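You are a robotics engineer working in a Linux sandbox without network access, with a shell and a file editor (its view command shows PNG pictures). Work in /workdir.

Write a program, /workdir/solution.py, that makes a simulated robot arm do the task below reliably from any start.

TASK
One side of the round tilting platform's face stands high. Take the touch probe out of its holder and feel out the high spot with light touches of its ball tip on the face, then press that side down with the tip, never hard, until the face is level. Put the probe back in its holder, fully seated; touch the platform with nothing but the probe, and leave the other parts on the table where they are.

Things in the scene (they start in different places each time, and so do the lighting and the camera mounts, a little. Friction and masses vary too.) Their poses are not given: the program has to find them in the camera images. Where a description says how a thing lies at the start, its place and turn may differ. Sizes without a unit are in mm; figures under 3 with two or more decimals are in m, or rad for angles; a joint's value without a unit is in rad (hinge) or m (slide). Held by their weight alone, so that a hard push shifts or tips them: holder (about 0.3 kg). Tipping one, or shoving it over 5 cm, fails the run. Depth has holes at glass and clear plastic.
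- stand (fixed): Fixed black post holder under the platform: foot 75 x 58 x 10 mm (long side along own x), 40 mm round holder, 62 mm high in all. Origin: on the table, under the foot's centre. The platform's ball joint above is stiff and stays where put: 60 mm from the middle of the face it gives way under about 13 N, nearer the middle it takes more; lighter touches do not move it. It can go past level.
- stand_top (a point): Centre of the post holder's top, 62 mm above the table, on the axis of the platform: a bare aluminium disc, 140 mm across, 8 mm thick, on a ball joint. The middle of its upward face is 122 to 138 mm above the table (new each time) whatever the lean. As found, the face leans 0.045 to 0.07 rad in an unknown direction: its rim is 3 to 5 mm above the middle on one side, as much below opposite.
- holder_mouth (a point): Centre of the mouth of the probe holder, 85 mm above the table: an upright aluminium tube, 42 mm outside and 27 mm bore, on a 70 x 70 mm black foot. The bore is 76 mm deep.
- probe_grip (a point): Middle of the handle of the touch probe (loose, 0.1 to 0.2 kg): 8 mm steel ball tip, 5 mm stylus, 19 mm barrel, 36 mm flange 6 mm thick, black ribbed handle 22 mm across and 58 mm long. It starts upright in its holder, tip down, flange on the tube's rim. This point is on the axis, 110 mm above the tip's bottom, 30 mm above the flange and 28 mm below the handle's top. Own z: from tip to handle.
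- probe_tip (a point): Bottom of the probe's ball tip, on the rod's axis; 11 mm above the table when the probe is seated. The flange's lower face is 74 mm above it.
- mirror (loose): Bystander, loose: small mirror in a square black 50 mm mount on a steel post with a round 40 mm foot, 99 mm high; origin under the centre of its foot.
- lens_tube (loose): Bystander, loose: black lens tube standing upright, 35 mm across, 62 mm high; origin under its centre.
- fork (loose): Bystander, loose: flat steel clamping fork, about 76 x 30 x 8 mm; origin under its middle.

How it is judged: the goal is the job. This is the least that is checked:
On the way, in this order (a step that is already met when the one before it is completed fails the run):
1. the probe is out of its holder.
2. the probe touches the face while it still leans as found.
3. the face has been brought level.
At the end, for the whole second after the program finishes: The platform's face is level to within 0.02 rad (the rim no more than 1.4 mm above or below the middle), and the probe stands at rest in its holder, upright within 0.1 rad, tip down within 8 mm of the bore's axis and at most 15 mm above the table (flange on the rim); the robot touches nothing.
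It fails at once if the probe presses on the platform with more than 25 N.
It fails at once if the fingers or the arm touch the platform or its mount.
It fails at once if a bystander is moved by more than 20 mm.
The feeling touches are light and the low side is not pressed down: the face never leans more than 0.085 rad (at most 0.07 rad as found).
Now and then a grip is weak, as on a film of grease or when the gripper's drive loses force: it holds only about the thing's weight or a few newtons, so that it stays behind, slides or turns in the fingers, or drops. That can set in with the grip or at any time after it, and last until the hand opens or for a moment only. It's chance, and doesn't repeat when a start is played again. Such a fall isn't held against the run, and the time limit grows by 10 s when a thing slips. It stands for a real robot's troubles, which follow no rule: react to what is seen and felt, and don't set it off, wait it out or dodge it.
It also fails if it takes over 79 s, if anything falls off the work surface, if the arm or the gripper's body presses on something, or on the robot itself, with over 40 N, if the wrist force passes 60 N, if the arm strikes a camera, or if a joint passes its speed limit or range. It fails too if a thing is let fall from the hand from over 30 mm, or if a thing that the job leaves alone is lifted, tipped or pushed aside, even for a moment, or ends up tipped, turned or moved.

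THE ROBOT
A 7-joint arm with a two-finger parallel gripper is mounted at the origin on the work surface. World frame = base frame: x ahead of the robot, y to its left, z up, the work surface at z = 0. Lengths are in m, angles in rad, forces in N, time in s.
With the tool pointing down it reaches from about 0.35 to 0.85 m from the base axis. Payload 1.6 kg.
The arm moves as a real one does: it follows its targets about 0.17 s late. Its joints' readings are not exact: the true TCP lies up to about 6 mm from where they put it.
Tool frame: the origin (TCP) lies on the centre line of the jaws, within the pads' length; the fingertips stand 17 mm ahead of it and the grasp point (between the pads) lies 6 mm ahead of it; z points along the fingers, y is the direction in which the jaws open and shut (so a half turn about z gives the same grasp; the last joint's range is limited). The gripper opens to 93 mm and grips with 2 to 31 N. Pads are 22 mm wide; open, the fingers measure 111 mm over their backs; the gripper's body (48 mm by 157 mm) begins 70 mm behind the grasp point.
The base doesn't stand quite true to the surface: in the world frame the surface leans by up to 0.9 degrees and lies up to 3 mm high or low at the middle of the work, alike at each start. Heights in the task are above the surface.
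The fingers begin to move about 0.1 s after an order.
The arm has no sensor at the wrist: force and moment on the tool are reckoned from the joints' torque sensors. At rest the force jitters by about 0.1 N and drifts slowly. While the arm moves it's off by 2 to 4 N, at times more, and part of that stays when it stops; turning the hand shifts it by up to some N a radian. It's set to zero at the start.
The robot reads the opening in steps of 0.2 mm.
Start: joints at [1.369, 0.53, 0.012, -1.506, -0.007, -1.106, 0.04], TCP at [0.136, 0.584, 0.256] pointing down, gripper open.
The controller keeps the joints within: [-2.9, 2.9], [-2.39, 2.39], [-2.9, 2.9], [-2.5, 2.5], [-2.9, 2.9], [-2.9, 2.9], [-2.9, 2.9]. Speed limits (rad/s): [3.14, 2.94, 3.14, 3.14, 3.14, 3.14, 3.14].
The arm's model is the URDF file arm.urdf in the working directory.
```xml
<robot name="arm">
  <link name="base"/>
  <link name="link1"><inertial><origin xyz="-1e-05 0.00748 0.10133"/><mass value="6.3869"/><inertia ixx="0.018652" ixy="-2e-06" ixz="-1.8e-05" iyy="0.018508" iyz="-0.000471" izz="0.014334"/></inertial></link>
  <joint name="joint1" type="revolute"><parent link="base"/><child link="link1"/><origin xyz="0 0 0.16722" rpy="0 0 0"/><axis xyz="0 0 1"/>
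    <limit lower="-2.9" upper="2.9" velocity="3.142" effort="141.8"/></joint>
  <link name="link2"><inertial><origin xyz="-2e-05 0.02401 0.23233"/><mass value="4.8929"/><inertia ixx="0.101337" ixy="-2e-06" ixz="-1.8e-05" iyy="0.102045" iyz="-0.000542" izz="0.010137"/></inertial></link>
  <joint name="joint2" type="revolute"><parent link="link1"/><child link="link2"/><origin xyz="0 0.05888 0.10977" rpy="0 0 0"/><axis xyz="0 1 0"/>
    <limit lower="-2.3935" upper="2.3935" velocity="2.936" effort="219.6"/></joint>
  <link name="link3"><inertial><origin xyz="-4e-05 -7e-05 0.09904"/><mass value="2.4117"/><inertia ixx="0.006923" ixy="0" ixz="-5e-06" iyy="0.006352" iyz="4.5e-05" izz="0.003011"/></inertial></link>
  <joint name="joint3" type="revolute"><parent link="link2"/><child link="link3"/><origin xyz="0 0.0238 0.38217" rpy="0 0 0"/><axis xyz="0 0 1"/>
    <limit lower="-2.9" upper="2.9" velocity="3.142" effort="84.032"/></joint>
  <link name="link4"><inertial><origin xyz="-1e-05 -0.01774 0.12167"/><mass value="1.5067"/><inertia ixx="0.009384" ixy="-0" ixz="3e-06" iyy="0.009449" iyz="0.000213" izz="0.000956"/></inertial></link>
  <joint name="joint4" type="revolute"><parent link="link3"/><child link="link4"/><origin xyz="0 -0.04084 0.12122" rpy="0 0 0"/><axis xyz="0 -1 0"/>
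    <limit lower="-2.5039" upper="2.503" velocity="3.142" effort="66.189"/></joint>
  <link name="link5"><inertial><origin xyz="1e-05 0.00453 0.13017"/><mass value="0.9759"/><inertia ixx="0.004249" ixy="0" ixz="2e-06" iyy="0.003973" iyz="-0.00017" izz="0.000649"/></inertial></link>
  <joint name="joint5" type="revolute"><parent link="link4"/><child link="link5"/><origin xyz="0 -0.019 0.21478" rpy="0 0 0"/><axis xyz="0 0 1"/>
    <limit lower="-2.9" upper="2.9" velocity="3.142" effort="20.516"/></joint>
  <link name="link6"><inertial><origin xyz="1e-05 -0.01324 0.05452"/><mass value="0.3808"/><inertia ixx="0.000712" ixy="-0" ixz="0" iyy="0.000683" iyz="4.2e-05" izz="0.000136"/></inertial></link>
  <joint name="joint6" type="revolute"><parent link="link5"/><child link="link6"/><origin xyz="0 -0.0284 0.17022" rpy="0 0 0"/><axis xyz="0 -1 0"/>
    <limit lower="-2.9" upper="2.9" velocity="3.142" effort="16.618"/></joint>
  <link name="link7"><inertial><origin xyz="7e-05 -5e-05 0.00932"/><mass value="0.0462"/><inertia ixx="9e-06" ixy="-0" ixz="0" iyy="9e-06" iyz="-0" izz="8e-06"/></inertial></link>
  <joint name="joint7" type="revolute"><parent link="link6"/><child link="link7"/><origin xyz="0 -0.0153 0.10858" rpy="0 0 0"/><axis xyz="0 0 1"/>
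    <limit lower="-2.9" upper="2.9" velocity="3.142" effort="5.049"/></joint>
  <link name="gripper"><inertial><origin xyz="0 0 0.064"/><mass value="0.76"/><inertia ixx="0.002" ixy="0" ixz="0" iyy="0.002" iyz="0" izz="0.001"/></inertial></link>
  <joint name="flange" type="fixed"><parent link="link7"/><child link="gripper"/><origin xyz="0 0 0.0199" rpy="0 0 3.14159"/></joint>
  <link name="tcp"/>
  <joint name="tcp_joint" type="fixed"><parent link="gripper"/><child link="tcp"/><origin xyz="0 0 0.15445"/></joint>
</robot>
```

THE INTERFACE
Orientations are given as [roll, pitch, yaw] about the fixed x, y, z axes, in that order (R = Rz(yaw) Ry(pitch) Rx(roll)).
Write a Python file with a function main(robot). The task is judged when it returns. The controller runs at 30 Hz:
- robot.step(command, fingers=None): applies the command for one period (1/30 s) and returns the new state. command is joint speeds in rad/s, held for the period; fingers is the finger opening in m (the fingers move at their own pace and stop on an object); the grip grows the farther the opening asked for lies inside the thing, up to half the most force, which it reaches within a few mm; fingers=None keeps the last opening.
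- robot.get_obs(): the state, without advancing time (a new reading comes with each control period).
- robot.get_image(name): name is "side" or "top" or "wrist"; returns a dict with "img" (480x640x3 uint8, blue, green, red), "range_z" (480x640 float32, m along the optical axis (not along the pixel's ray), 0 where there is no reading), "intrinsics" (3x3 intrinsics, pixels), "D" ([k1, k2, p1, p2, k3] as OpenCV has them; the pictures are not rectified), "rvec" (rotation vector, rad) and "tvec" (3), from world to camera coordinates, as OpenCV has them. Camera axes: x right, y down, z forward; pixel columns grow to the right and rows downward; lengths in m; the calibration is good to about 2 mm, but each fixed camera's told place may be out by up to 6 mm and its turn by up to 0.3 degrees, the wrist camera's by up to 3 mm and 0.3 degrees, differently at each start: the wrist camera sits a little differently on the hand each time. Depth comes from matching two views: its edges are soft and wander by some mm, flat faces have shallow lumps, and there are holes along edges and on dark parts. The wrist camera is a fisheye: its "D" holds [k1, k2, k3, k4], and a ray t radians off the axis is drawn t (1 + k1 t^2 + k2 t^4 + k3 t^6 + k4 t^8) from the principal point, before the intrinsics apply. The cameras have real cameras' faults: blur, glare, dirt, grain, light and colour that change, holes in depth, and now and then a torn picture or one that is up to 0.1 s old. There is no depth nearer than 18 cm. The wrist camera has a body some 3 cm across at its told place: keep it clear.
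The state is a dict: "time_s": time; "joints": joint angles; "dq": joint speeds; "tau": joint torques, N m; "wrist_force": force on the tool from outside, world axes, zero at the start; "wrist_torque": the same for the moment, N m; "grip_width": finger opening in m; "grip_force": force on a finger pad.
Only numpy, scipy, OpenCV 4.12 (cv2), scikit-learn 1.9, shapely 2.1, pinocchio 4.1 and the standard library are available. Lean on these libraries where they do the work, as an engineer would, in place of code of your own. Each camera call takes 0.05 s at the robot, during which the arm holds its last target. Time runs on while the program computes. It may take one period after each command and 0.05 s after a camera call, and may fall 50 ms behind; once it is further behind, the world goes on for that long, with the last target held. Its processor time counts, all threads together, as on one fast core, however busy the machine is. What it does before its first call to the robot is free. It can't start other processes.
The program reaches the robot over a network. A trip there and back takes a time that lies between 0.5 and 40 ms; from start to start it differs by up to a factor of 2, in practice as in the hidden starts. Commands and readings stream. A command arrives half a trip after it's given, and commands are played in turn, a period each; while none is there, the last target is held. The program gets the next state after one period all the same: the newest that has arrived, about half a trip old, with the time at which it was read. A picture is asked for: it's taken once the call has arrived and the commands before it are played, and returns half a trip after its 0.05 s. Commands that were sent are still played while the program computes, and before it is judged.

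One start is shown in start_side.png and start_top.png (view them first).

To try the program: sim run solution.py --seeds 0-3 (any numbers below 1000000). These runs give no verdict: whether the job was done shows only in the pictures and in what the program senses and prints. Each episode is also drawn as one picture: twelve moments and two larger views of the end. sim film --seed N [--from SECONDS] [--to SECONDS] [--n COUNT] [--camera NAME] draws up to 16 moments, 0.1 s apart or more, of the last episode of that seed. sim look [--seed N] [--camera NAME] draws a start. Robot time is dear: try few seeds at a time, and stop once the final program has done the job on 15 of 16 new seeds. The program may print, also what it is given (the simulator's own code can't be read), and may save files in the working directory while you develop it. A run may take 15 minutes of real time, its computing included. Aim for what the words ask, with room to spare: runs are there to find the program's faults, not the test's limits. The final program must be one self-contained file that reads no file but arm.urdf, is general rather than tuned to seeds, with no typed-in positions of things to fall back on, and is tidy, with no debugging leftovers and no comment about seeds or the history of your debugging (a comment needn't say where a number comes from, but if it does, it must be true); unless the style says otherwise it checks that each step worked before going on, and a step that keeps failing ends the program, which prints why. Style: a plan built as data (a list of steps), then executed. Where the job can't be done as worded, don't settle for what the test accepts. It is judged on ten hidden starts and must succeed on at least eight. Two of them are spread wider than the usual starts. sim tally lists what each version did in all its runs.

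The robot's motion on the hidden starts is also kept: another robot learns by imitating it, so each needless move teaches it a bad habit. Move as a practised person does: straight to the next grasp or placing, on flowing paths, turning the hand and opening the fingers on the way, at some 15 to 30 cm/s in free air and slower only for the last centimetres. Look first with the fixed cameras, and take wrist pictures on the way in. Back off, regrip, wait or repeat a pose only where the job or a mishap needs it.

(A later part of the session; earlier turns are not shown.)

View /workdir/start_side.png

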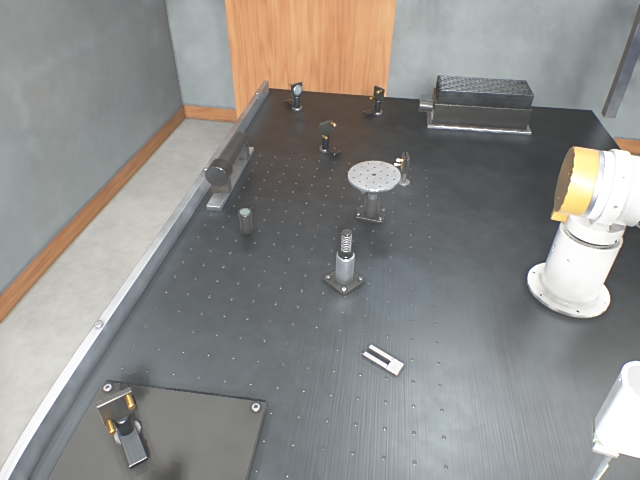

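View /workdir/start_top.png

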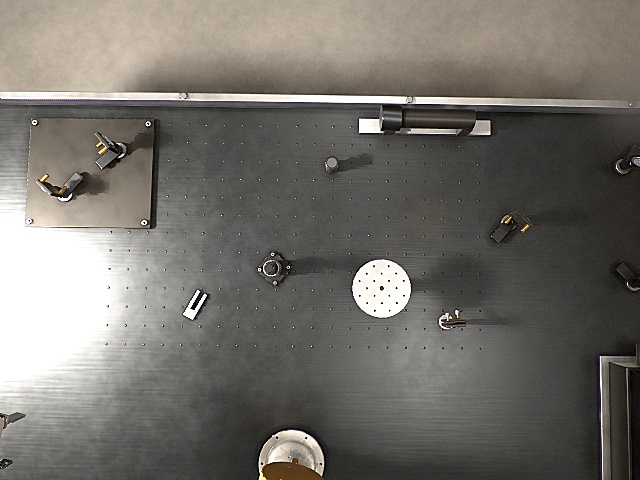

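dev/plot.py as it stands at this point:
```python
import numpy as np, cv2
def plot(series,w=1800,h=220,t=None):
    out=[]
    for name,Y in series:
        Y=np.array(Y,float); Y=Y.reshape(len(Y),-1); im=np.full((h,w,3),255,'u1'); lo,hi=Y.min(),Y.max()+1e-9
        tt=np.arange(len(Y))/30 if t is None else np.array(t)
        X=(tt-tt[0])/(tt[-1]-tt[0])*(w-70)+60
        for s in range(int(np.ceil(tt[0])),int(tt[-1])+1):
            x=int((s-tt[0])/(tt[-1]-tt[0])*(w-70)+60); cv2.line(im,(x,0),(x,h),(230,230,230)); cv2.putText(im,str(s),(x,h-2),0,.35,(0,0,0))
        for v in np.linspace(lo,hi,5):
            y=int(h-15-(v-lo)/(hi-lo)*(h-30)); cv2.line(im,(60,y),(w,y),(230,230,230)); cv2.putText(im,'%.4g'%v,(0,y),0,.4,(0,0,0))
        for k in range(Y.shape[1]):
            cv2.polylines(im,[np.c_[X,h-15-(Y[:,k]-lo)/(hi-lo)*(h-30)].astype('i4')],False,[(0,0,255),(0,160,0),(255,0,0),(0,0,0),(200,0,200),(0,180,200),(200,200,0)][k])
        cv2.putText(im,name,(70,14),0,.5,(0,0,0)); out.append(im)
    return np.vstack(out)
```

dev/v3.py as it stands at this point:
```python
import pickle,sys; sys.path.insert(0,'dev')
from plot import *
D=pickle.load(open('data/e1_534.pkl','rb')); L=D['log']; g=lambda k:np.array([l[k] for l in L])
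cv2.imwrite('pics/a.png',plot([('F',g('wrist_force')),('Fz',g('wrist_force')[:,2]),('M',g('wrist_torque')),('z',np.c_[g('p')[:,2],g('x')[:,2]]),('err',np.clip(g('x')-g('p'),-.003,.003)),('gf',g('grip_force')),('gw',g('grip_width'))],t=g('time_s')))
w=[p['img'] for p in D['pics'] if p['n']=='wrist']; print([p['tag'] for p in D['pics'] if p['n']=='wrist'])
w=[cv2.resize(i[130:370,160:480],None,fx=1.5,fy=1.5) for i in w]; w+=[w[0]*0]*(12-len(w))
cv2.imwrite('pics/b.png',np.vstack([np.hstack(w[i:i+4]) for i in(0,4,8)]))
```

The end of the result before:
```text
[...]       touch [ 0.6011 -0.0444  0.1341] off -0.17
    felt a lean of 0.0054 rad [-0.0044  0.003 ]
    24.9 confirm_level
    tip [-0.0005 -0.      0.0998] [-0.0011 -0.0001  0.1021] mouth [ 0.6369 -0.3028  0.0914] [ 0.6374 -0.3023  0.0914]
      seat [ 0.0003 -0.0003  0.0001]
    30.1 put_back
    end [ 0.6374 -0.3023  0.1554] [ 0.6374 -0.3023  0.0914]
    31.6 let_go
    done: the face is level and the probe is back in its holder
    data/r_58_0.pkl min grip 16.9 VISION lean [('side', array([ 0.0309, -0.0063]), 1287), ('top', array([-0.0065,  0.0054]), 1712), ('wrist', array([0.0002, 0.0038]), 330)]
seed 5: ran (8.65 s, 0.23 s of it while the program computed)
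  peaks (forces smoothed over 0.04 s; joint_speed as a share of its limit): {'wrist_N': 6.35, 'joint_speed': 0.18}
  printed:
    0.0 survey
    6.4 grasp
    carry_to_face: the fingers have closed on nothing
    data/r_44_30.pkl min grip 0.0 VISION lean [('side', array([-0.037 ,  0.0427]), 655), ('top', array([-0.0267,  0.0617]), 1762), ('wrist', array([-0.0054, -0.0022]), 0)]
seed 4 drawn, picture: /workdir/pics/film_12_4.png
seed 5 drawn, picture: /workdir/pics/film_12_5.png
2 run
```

```bash
cd /workdir; cat > dev/pl.py <<'E'
import pickle,sys; sys.path.insert(0,'dev')
from plot import *
D=pickle.load(open(sys.argv[1],'rb')); L=D['log']
if len(sys.argv)>2: L=[l for l in L if float(sys.argv[2])<=l['time_s']<=float(sys.argv[3])]
g=lambda k:np.array([l[k] for l in L]); t=g('time_s')
v=np.r_[0,np.linalg.norm(np.diff(g('x'),axis=0),axis=1)/np.maximum(np.diff(t),.01)]
cv2.imwrite('pics/a.png',plot([('F',g('wrist_force')),('M',g('wrist_torque')),('z',np.c_[g('p')[:,2],g('x')[:,2]]),('v',v),('gf',g('grip_force')),('gw',g('grip_width'))],t=t,h=190))
w=[cv2.putText(cv2.resize(p['img'][130:370,160:480],None,fx=1.4,fy=1.4),'%.1f %s'%(p['obs']['time_s'],p['tag']),(5,15),0,.5,(0,255,255)) for p in D['pics'] if p['n']=='wrist']; w+=[w[0]*0]*(-len(w)%4)
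cv2.imwrite('pics/b.png',np.vstack([np.hstack(w[i:i+4]) for i in range(0,len(w),4)]))
E
python3 dev/pl.py data/r_58_0.pkl; cp pics/a.png pics/c.png;python3 dev/pl.py data/r_44_30.pkl 4 9
```

View /workdir/pics/c.png

View /workdir/pics/a.png

View /workdir/pics/b.png

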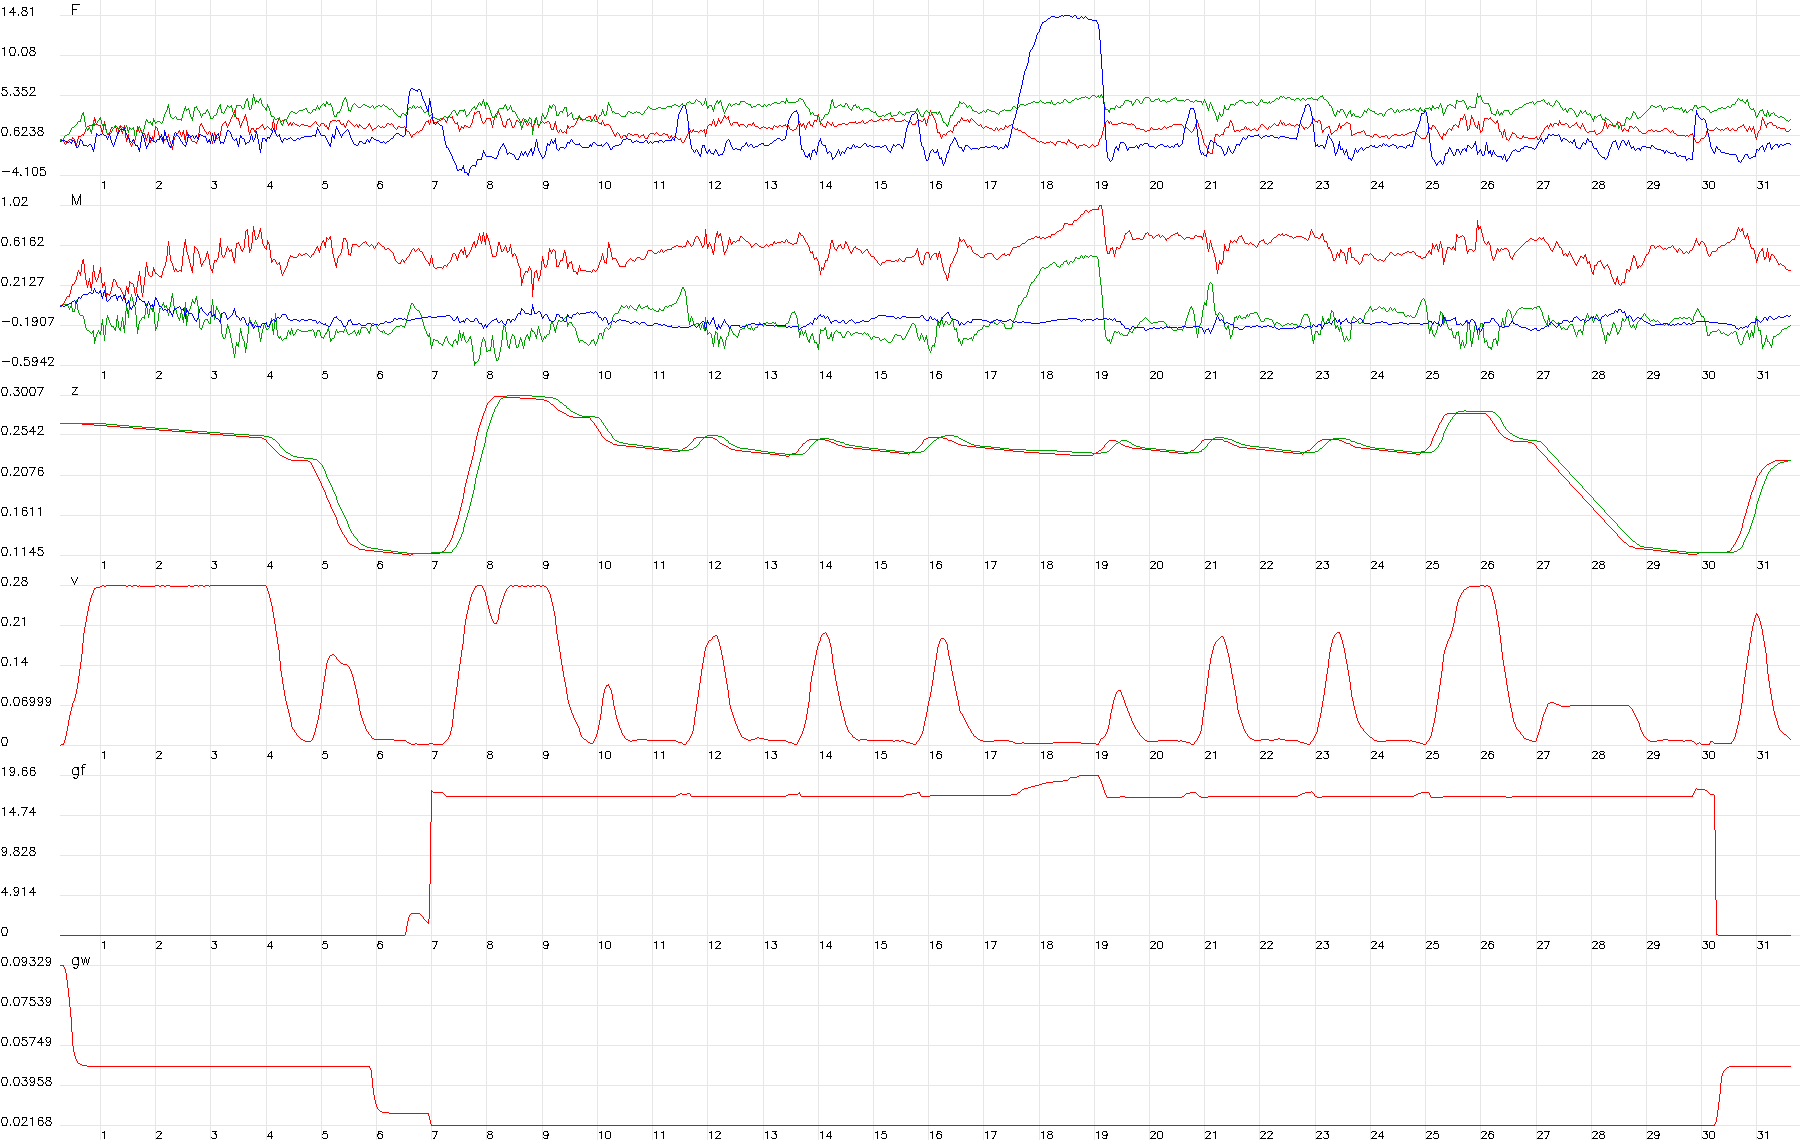

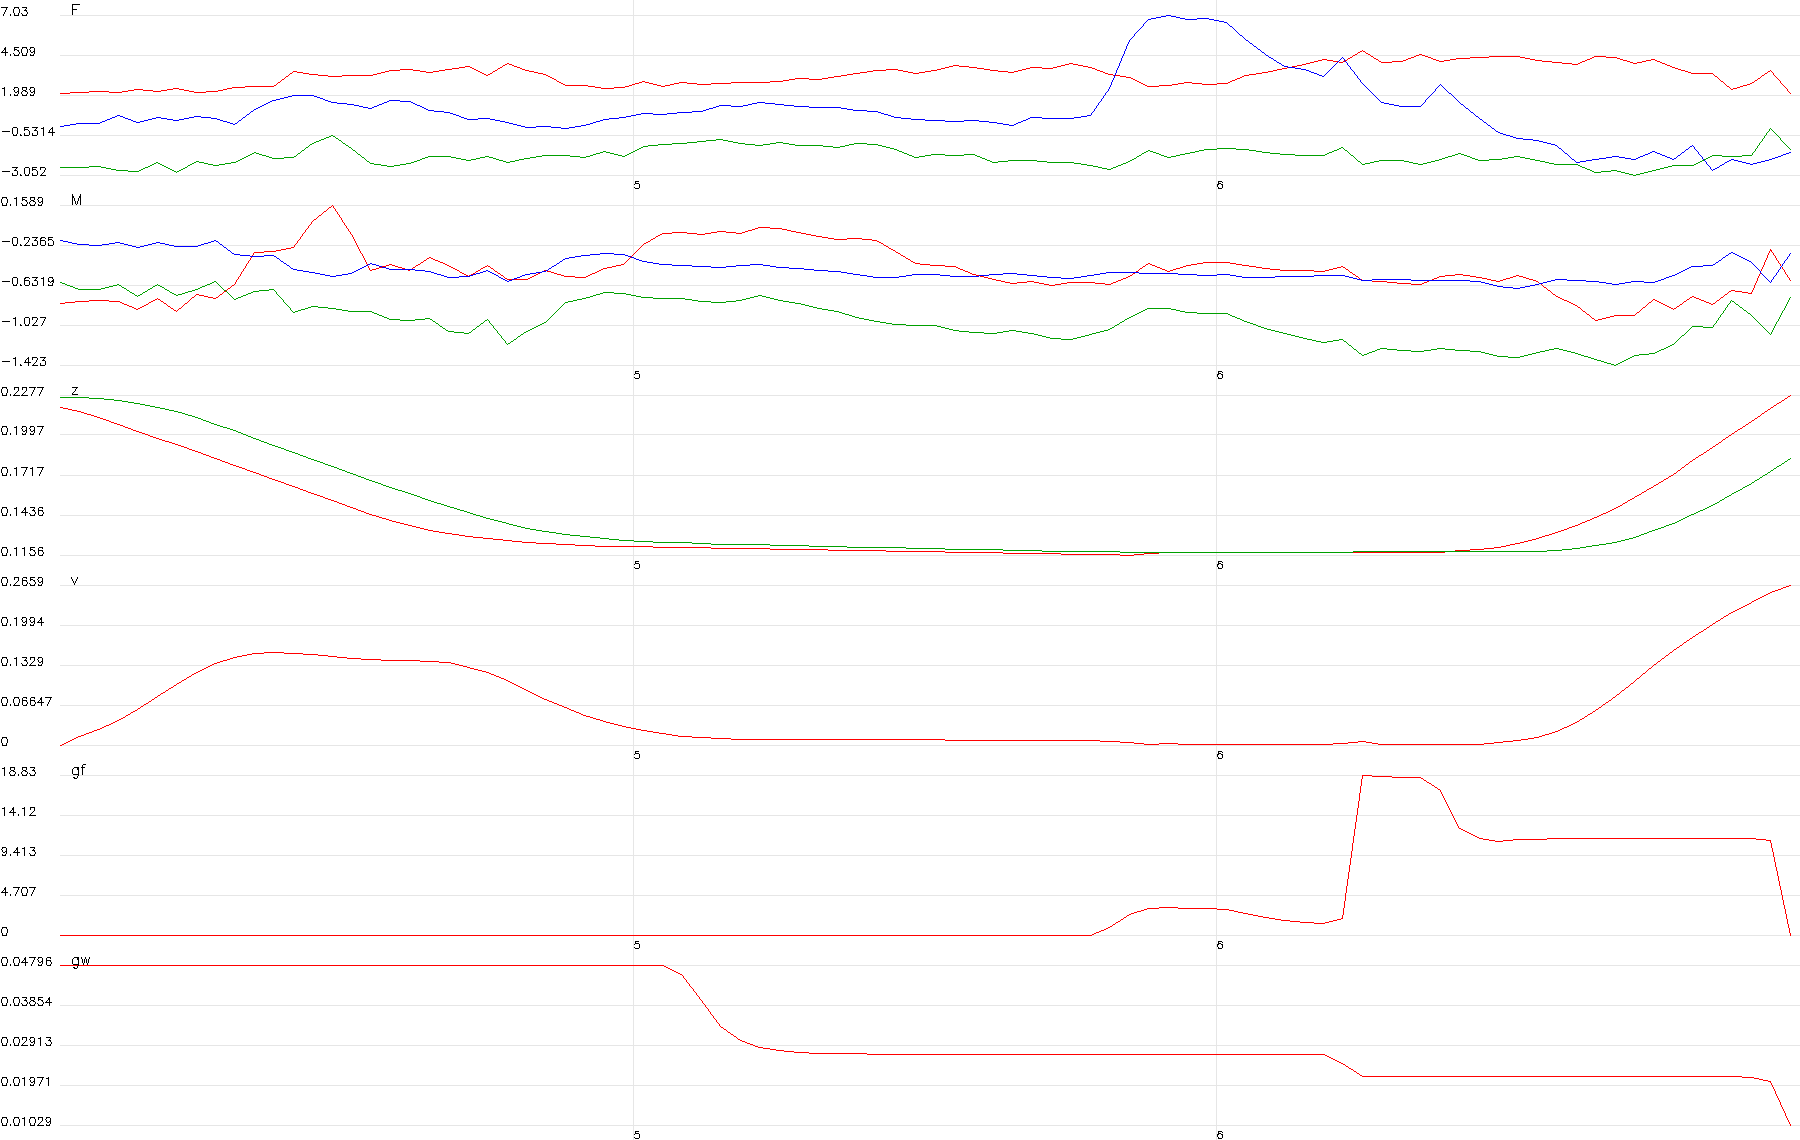

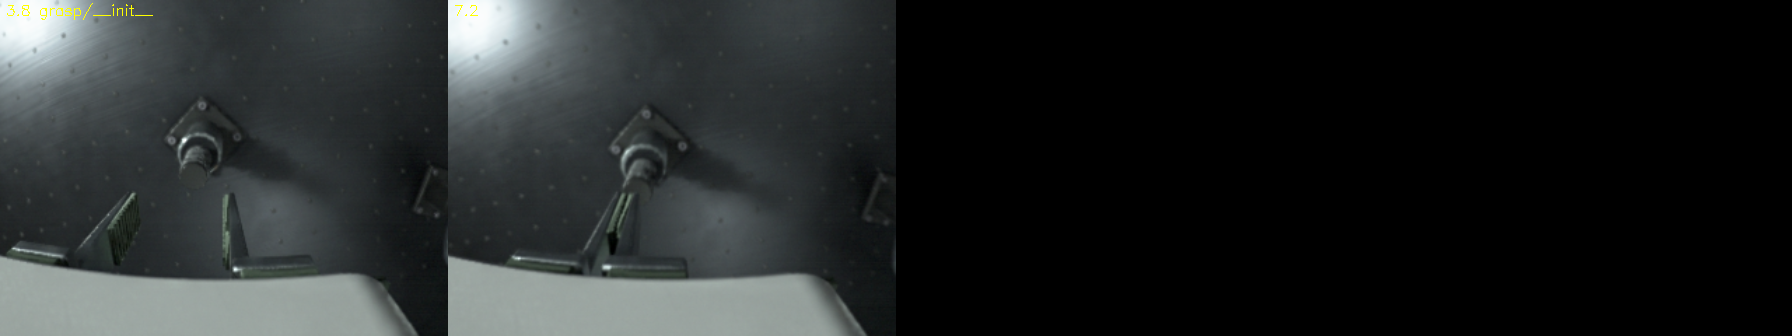

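```bash
cd /workdir; cat > dev/v6.py <<'E'
import pickle,numpy as np,cv2,itertools
for f in ['e2_650','e2_466','r_58_0','e1_627']:
    D=pickle.load(open(f'data/{f}.pkl','rb'))
    print(f,[(k[-12:],round(float(np.median([l['grip_force'] for l in g])),2)) for k,g in itertools.groupby(D['log'],lambda l:l['tag'].rsplit('/',1)[0])])
o=[]
for f in ['534','627']:
  D=pickle.load(open(f'data/e1_{f}.pkl','rb')); p=[p for p in D['pics'] if p['tag']=='lifted' and p['n']=='side'][0]
  x=[l for l in D['log'] if l['tag']=='lift'][-1]['x']
  uv=cv2.projectPoints(np.array([x-[0,0,.107-k*.01] for k in range(9)]),p['rvec'],p['tvec'],p['intrinsics'],p['D'])[0][:,0]
  u,v=uv[4].astype(int); im=cv2.resize(p['img'][v-45:v+45,u-45:u+45],None,fx=8,fy=8,interpolation=cv2.INTER_CUBIC)
  for q in uv: cv2.circle(im,(int((q[0]-u+45.5)*8)+90,int((q[1]-v+45.5)*8)),3,(0,0,255),-1)
  o.append(im)
cv2.imwrite('pics/a.png',np.hstack(o))
E
python3 dev/v6.py
```

View /workdir/pics/a.png

```text
e2_650 [('go', 0.0), ('seat', 0.0), ('close', 37.98), ('lift', 37.45), ('mv', 37.45), ('touch00', 37.45), ('mv', 36.77), ('touch01', 36.77), ('mv', 36.77), ('touch02', 36.77), ('mv', 36.75), ('mid', 36.75), ('mv', 36.75), ('press', 37.3), ('mv', 34.58), ('touch10', 34.58), ('mv', 34.58), ('touch11', 34.58), ('mv', 34.58), ('touch12', 34.58), ('back', 34.58), ('ins', 34.58)]
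e2_466 [('go', 0.0), ('seat', 0.0), ('close', 42.33), ('lift', 40.48), ('mv', 40.48), ('touch00', 40.48), ('mv', 40.47), ('touch01', 40.47), ('mv', 40.47), ('touch02', 40.47), ('mv', 40.47), ('mid', 40.47), ('mv', 40.47), ('press', 40.96), ('mv', 40.39), ('touch10', 40.39), ('mv', 40.38), ('touch11', 40.38), ('mv', 40.38), ('touch12', 40.38), ('back', 40.38), ('ins', 40.38)]
r_58_0 [('grasp/move', 0.0), ('grasp/wait', 0.0), ('grasp/move', 0.0), ('sp/feel_down', 0.0), ('grasp/unload', 2.62), ('grasp/wait', 2.58), ('to_face/move', 17.03), ('to_face/wait', 17.02), ('l/touch/move', 17.03), ('ch/feel_down', 17.03), ('feel/unload', 17.32), ('l/touch/move', 17.04), ('ch/feel_down', 17.04), ('feel/unload', 17.29), ('l/touch/move', 17.05), ('ch/feel_down', 17.04), ('feel/unload', 17.31), ('s/touch/move', 17.08), ('ch/feel_down', 17.08), ('press', 18.82), ('press/unload', 19.62), ('l/touch/move', 16.95), ('ch/feel_down', 16.94), ('/feel/unload', 17.48), ('l/touch/move', 16.96), ('ch/feel_down', 16.96), ('/feel/unload', 17.48), ('l/touch/move', 16.96), ('ch/feel_down', 16.96), ('/feel/unload', 17.48), ('ut_back/move', 16.96), ('ut_back/wait', 16.96), ('ut_back/move', 16.96), ('ck/feel_down', 16.96), ('_back/unload', 17.89), ('ut_back/wait', 17.8), ('let_go/wait', 0.0), ('let_go/move', 0.0), ('let_go/wait', 0.0)]
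e1_627 [('go', 0.0), ('close', 15.5), ('lift', 15.5), ('mv', 15.5), ('touch0', 15.5), ('mv', 15.5), ('touch1', 15.5), ('mv', 15.5), ('touch2', 15.5), ('back', 15.5)]
```

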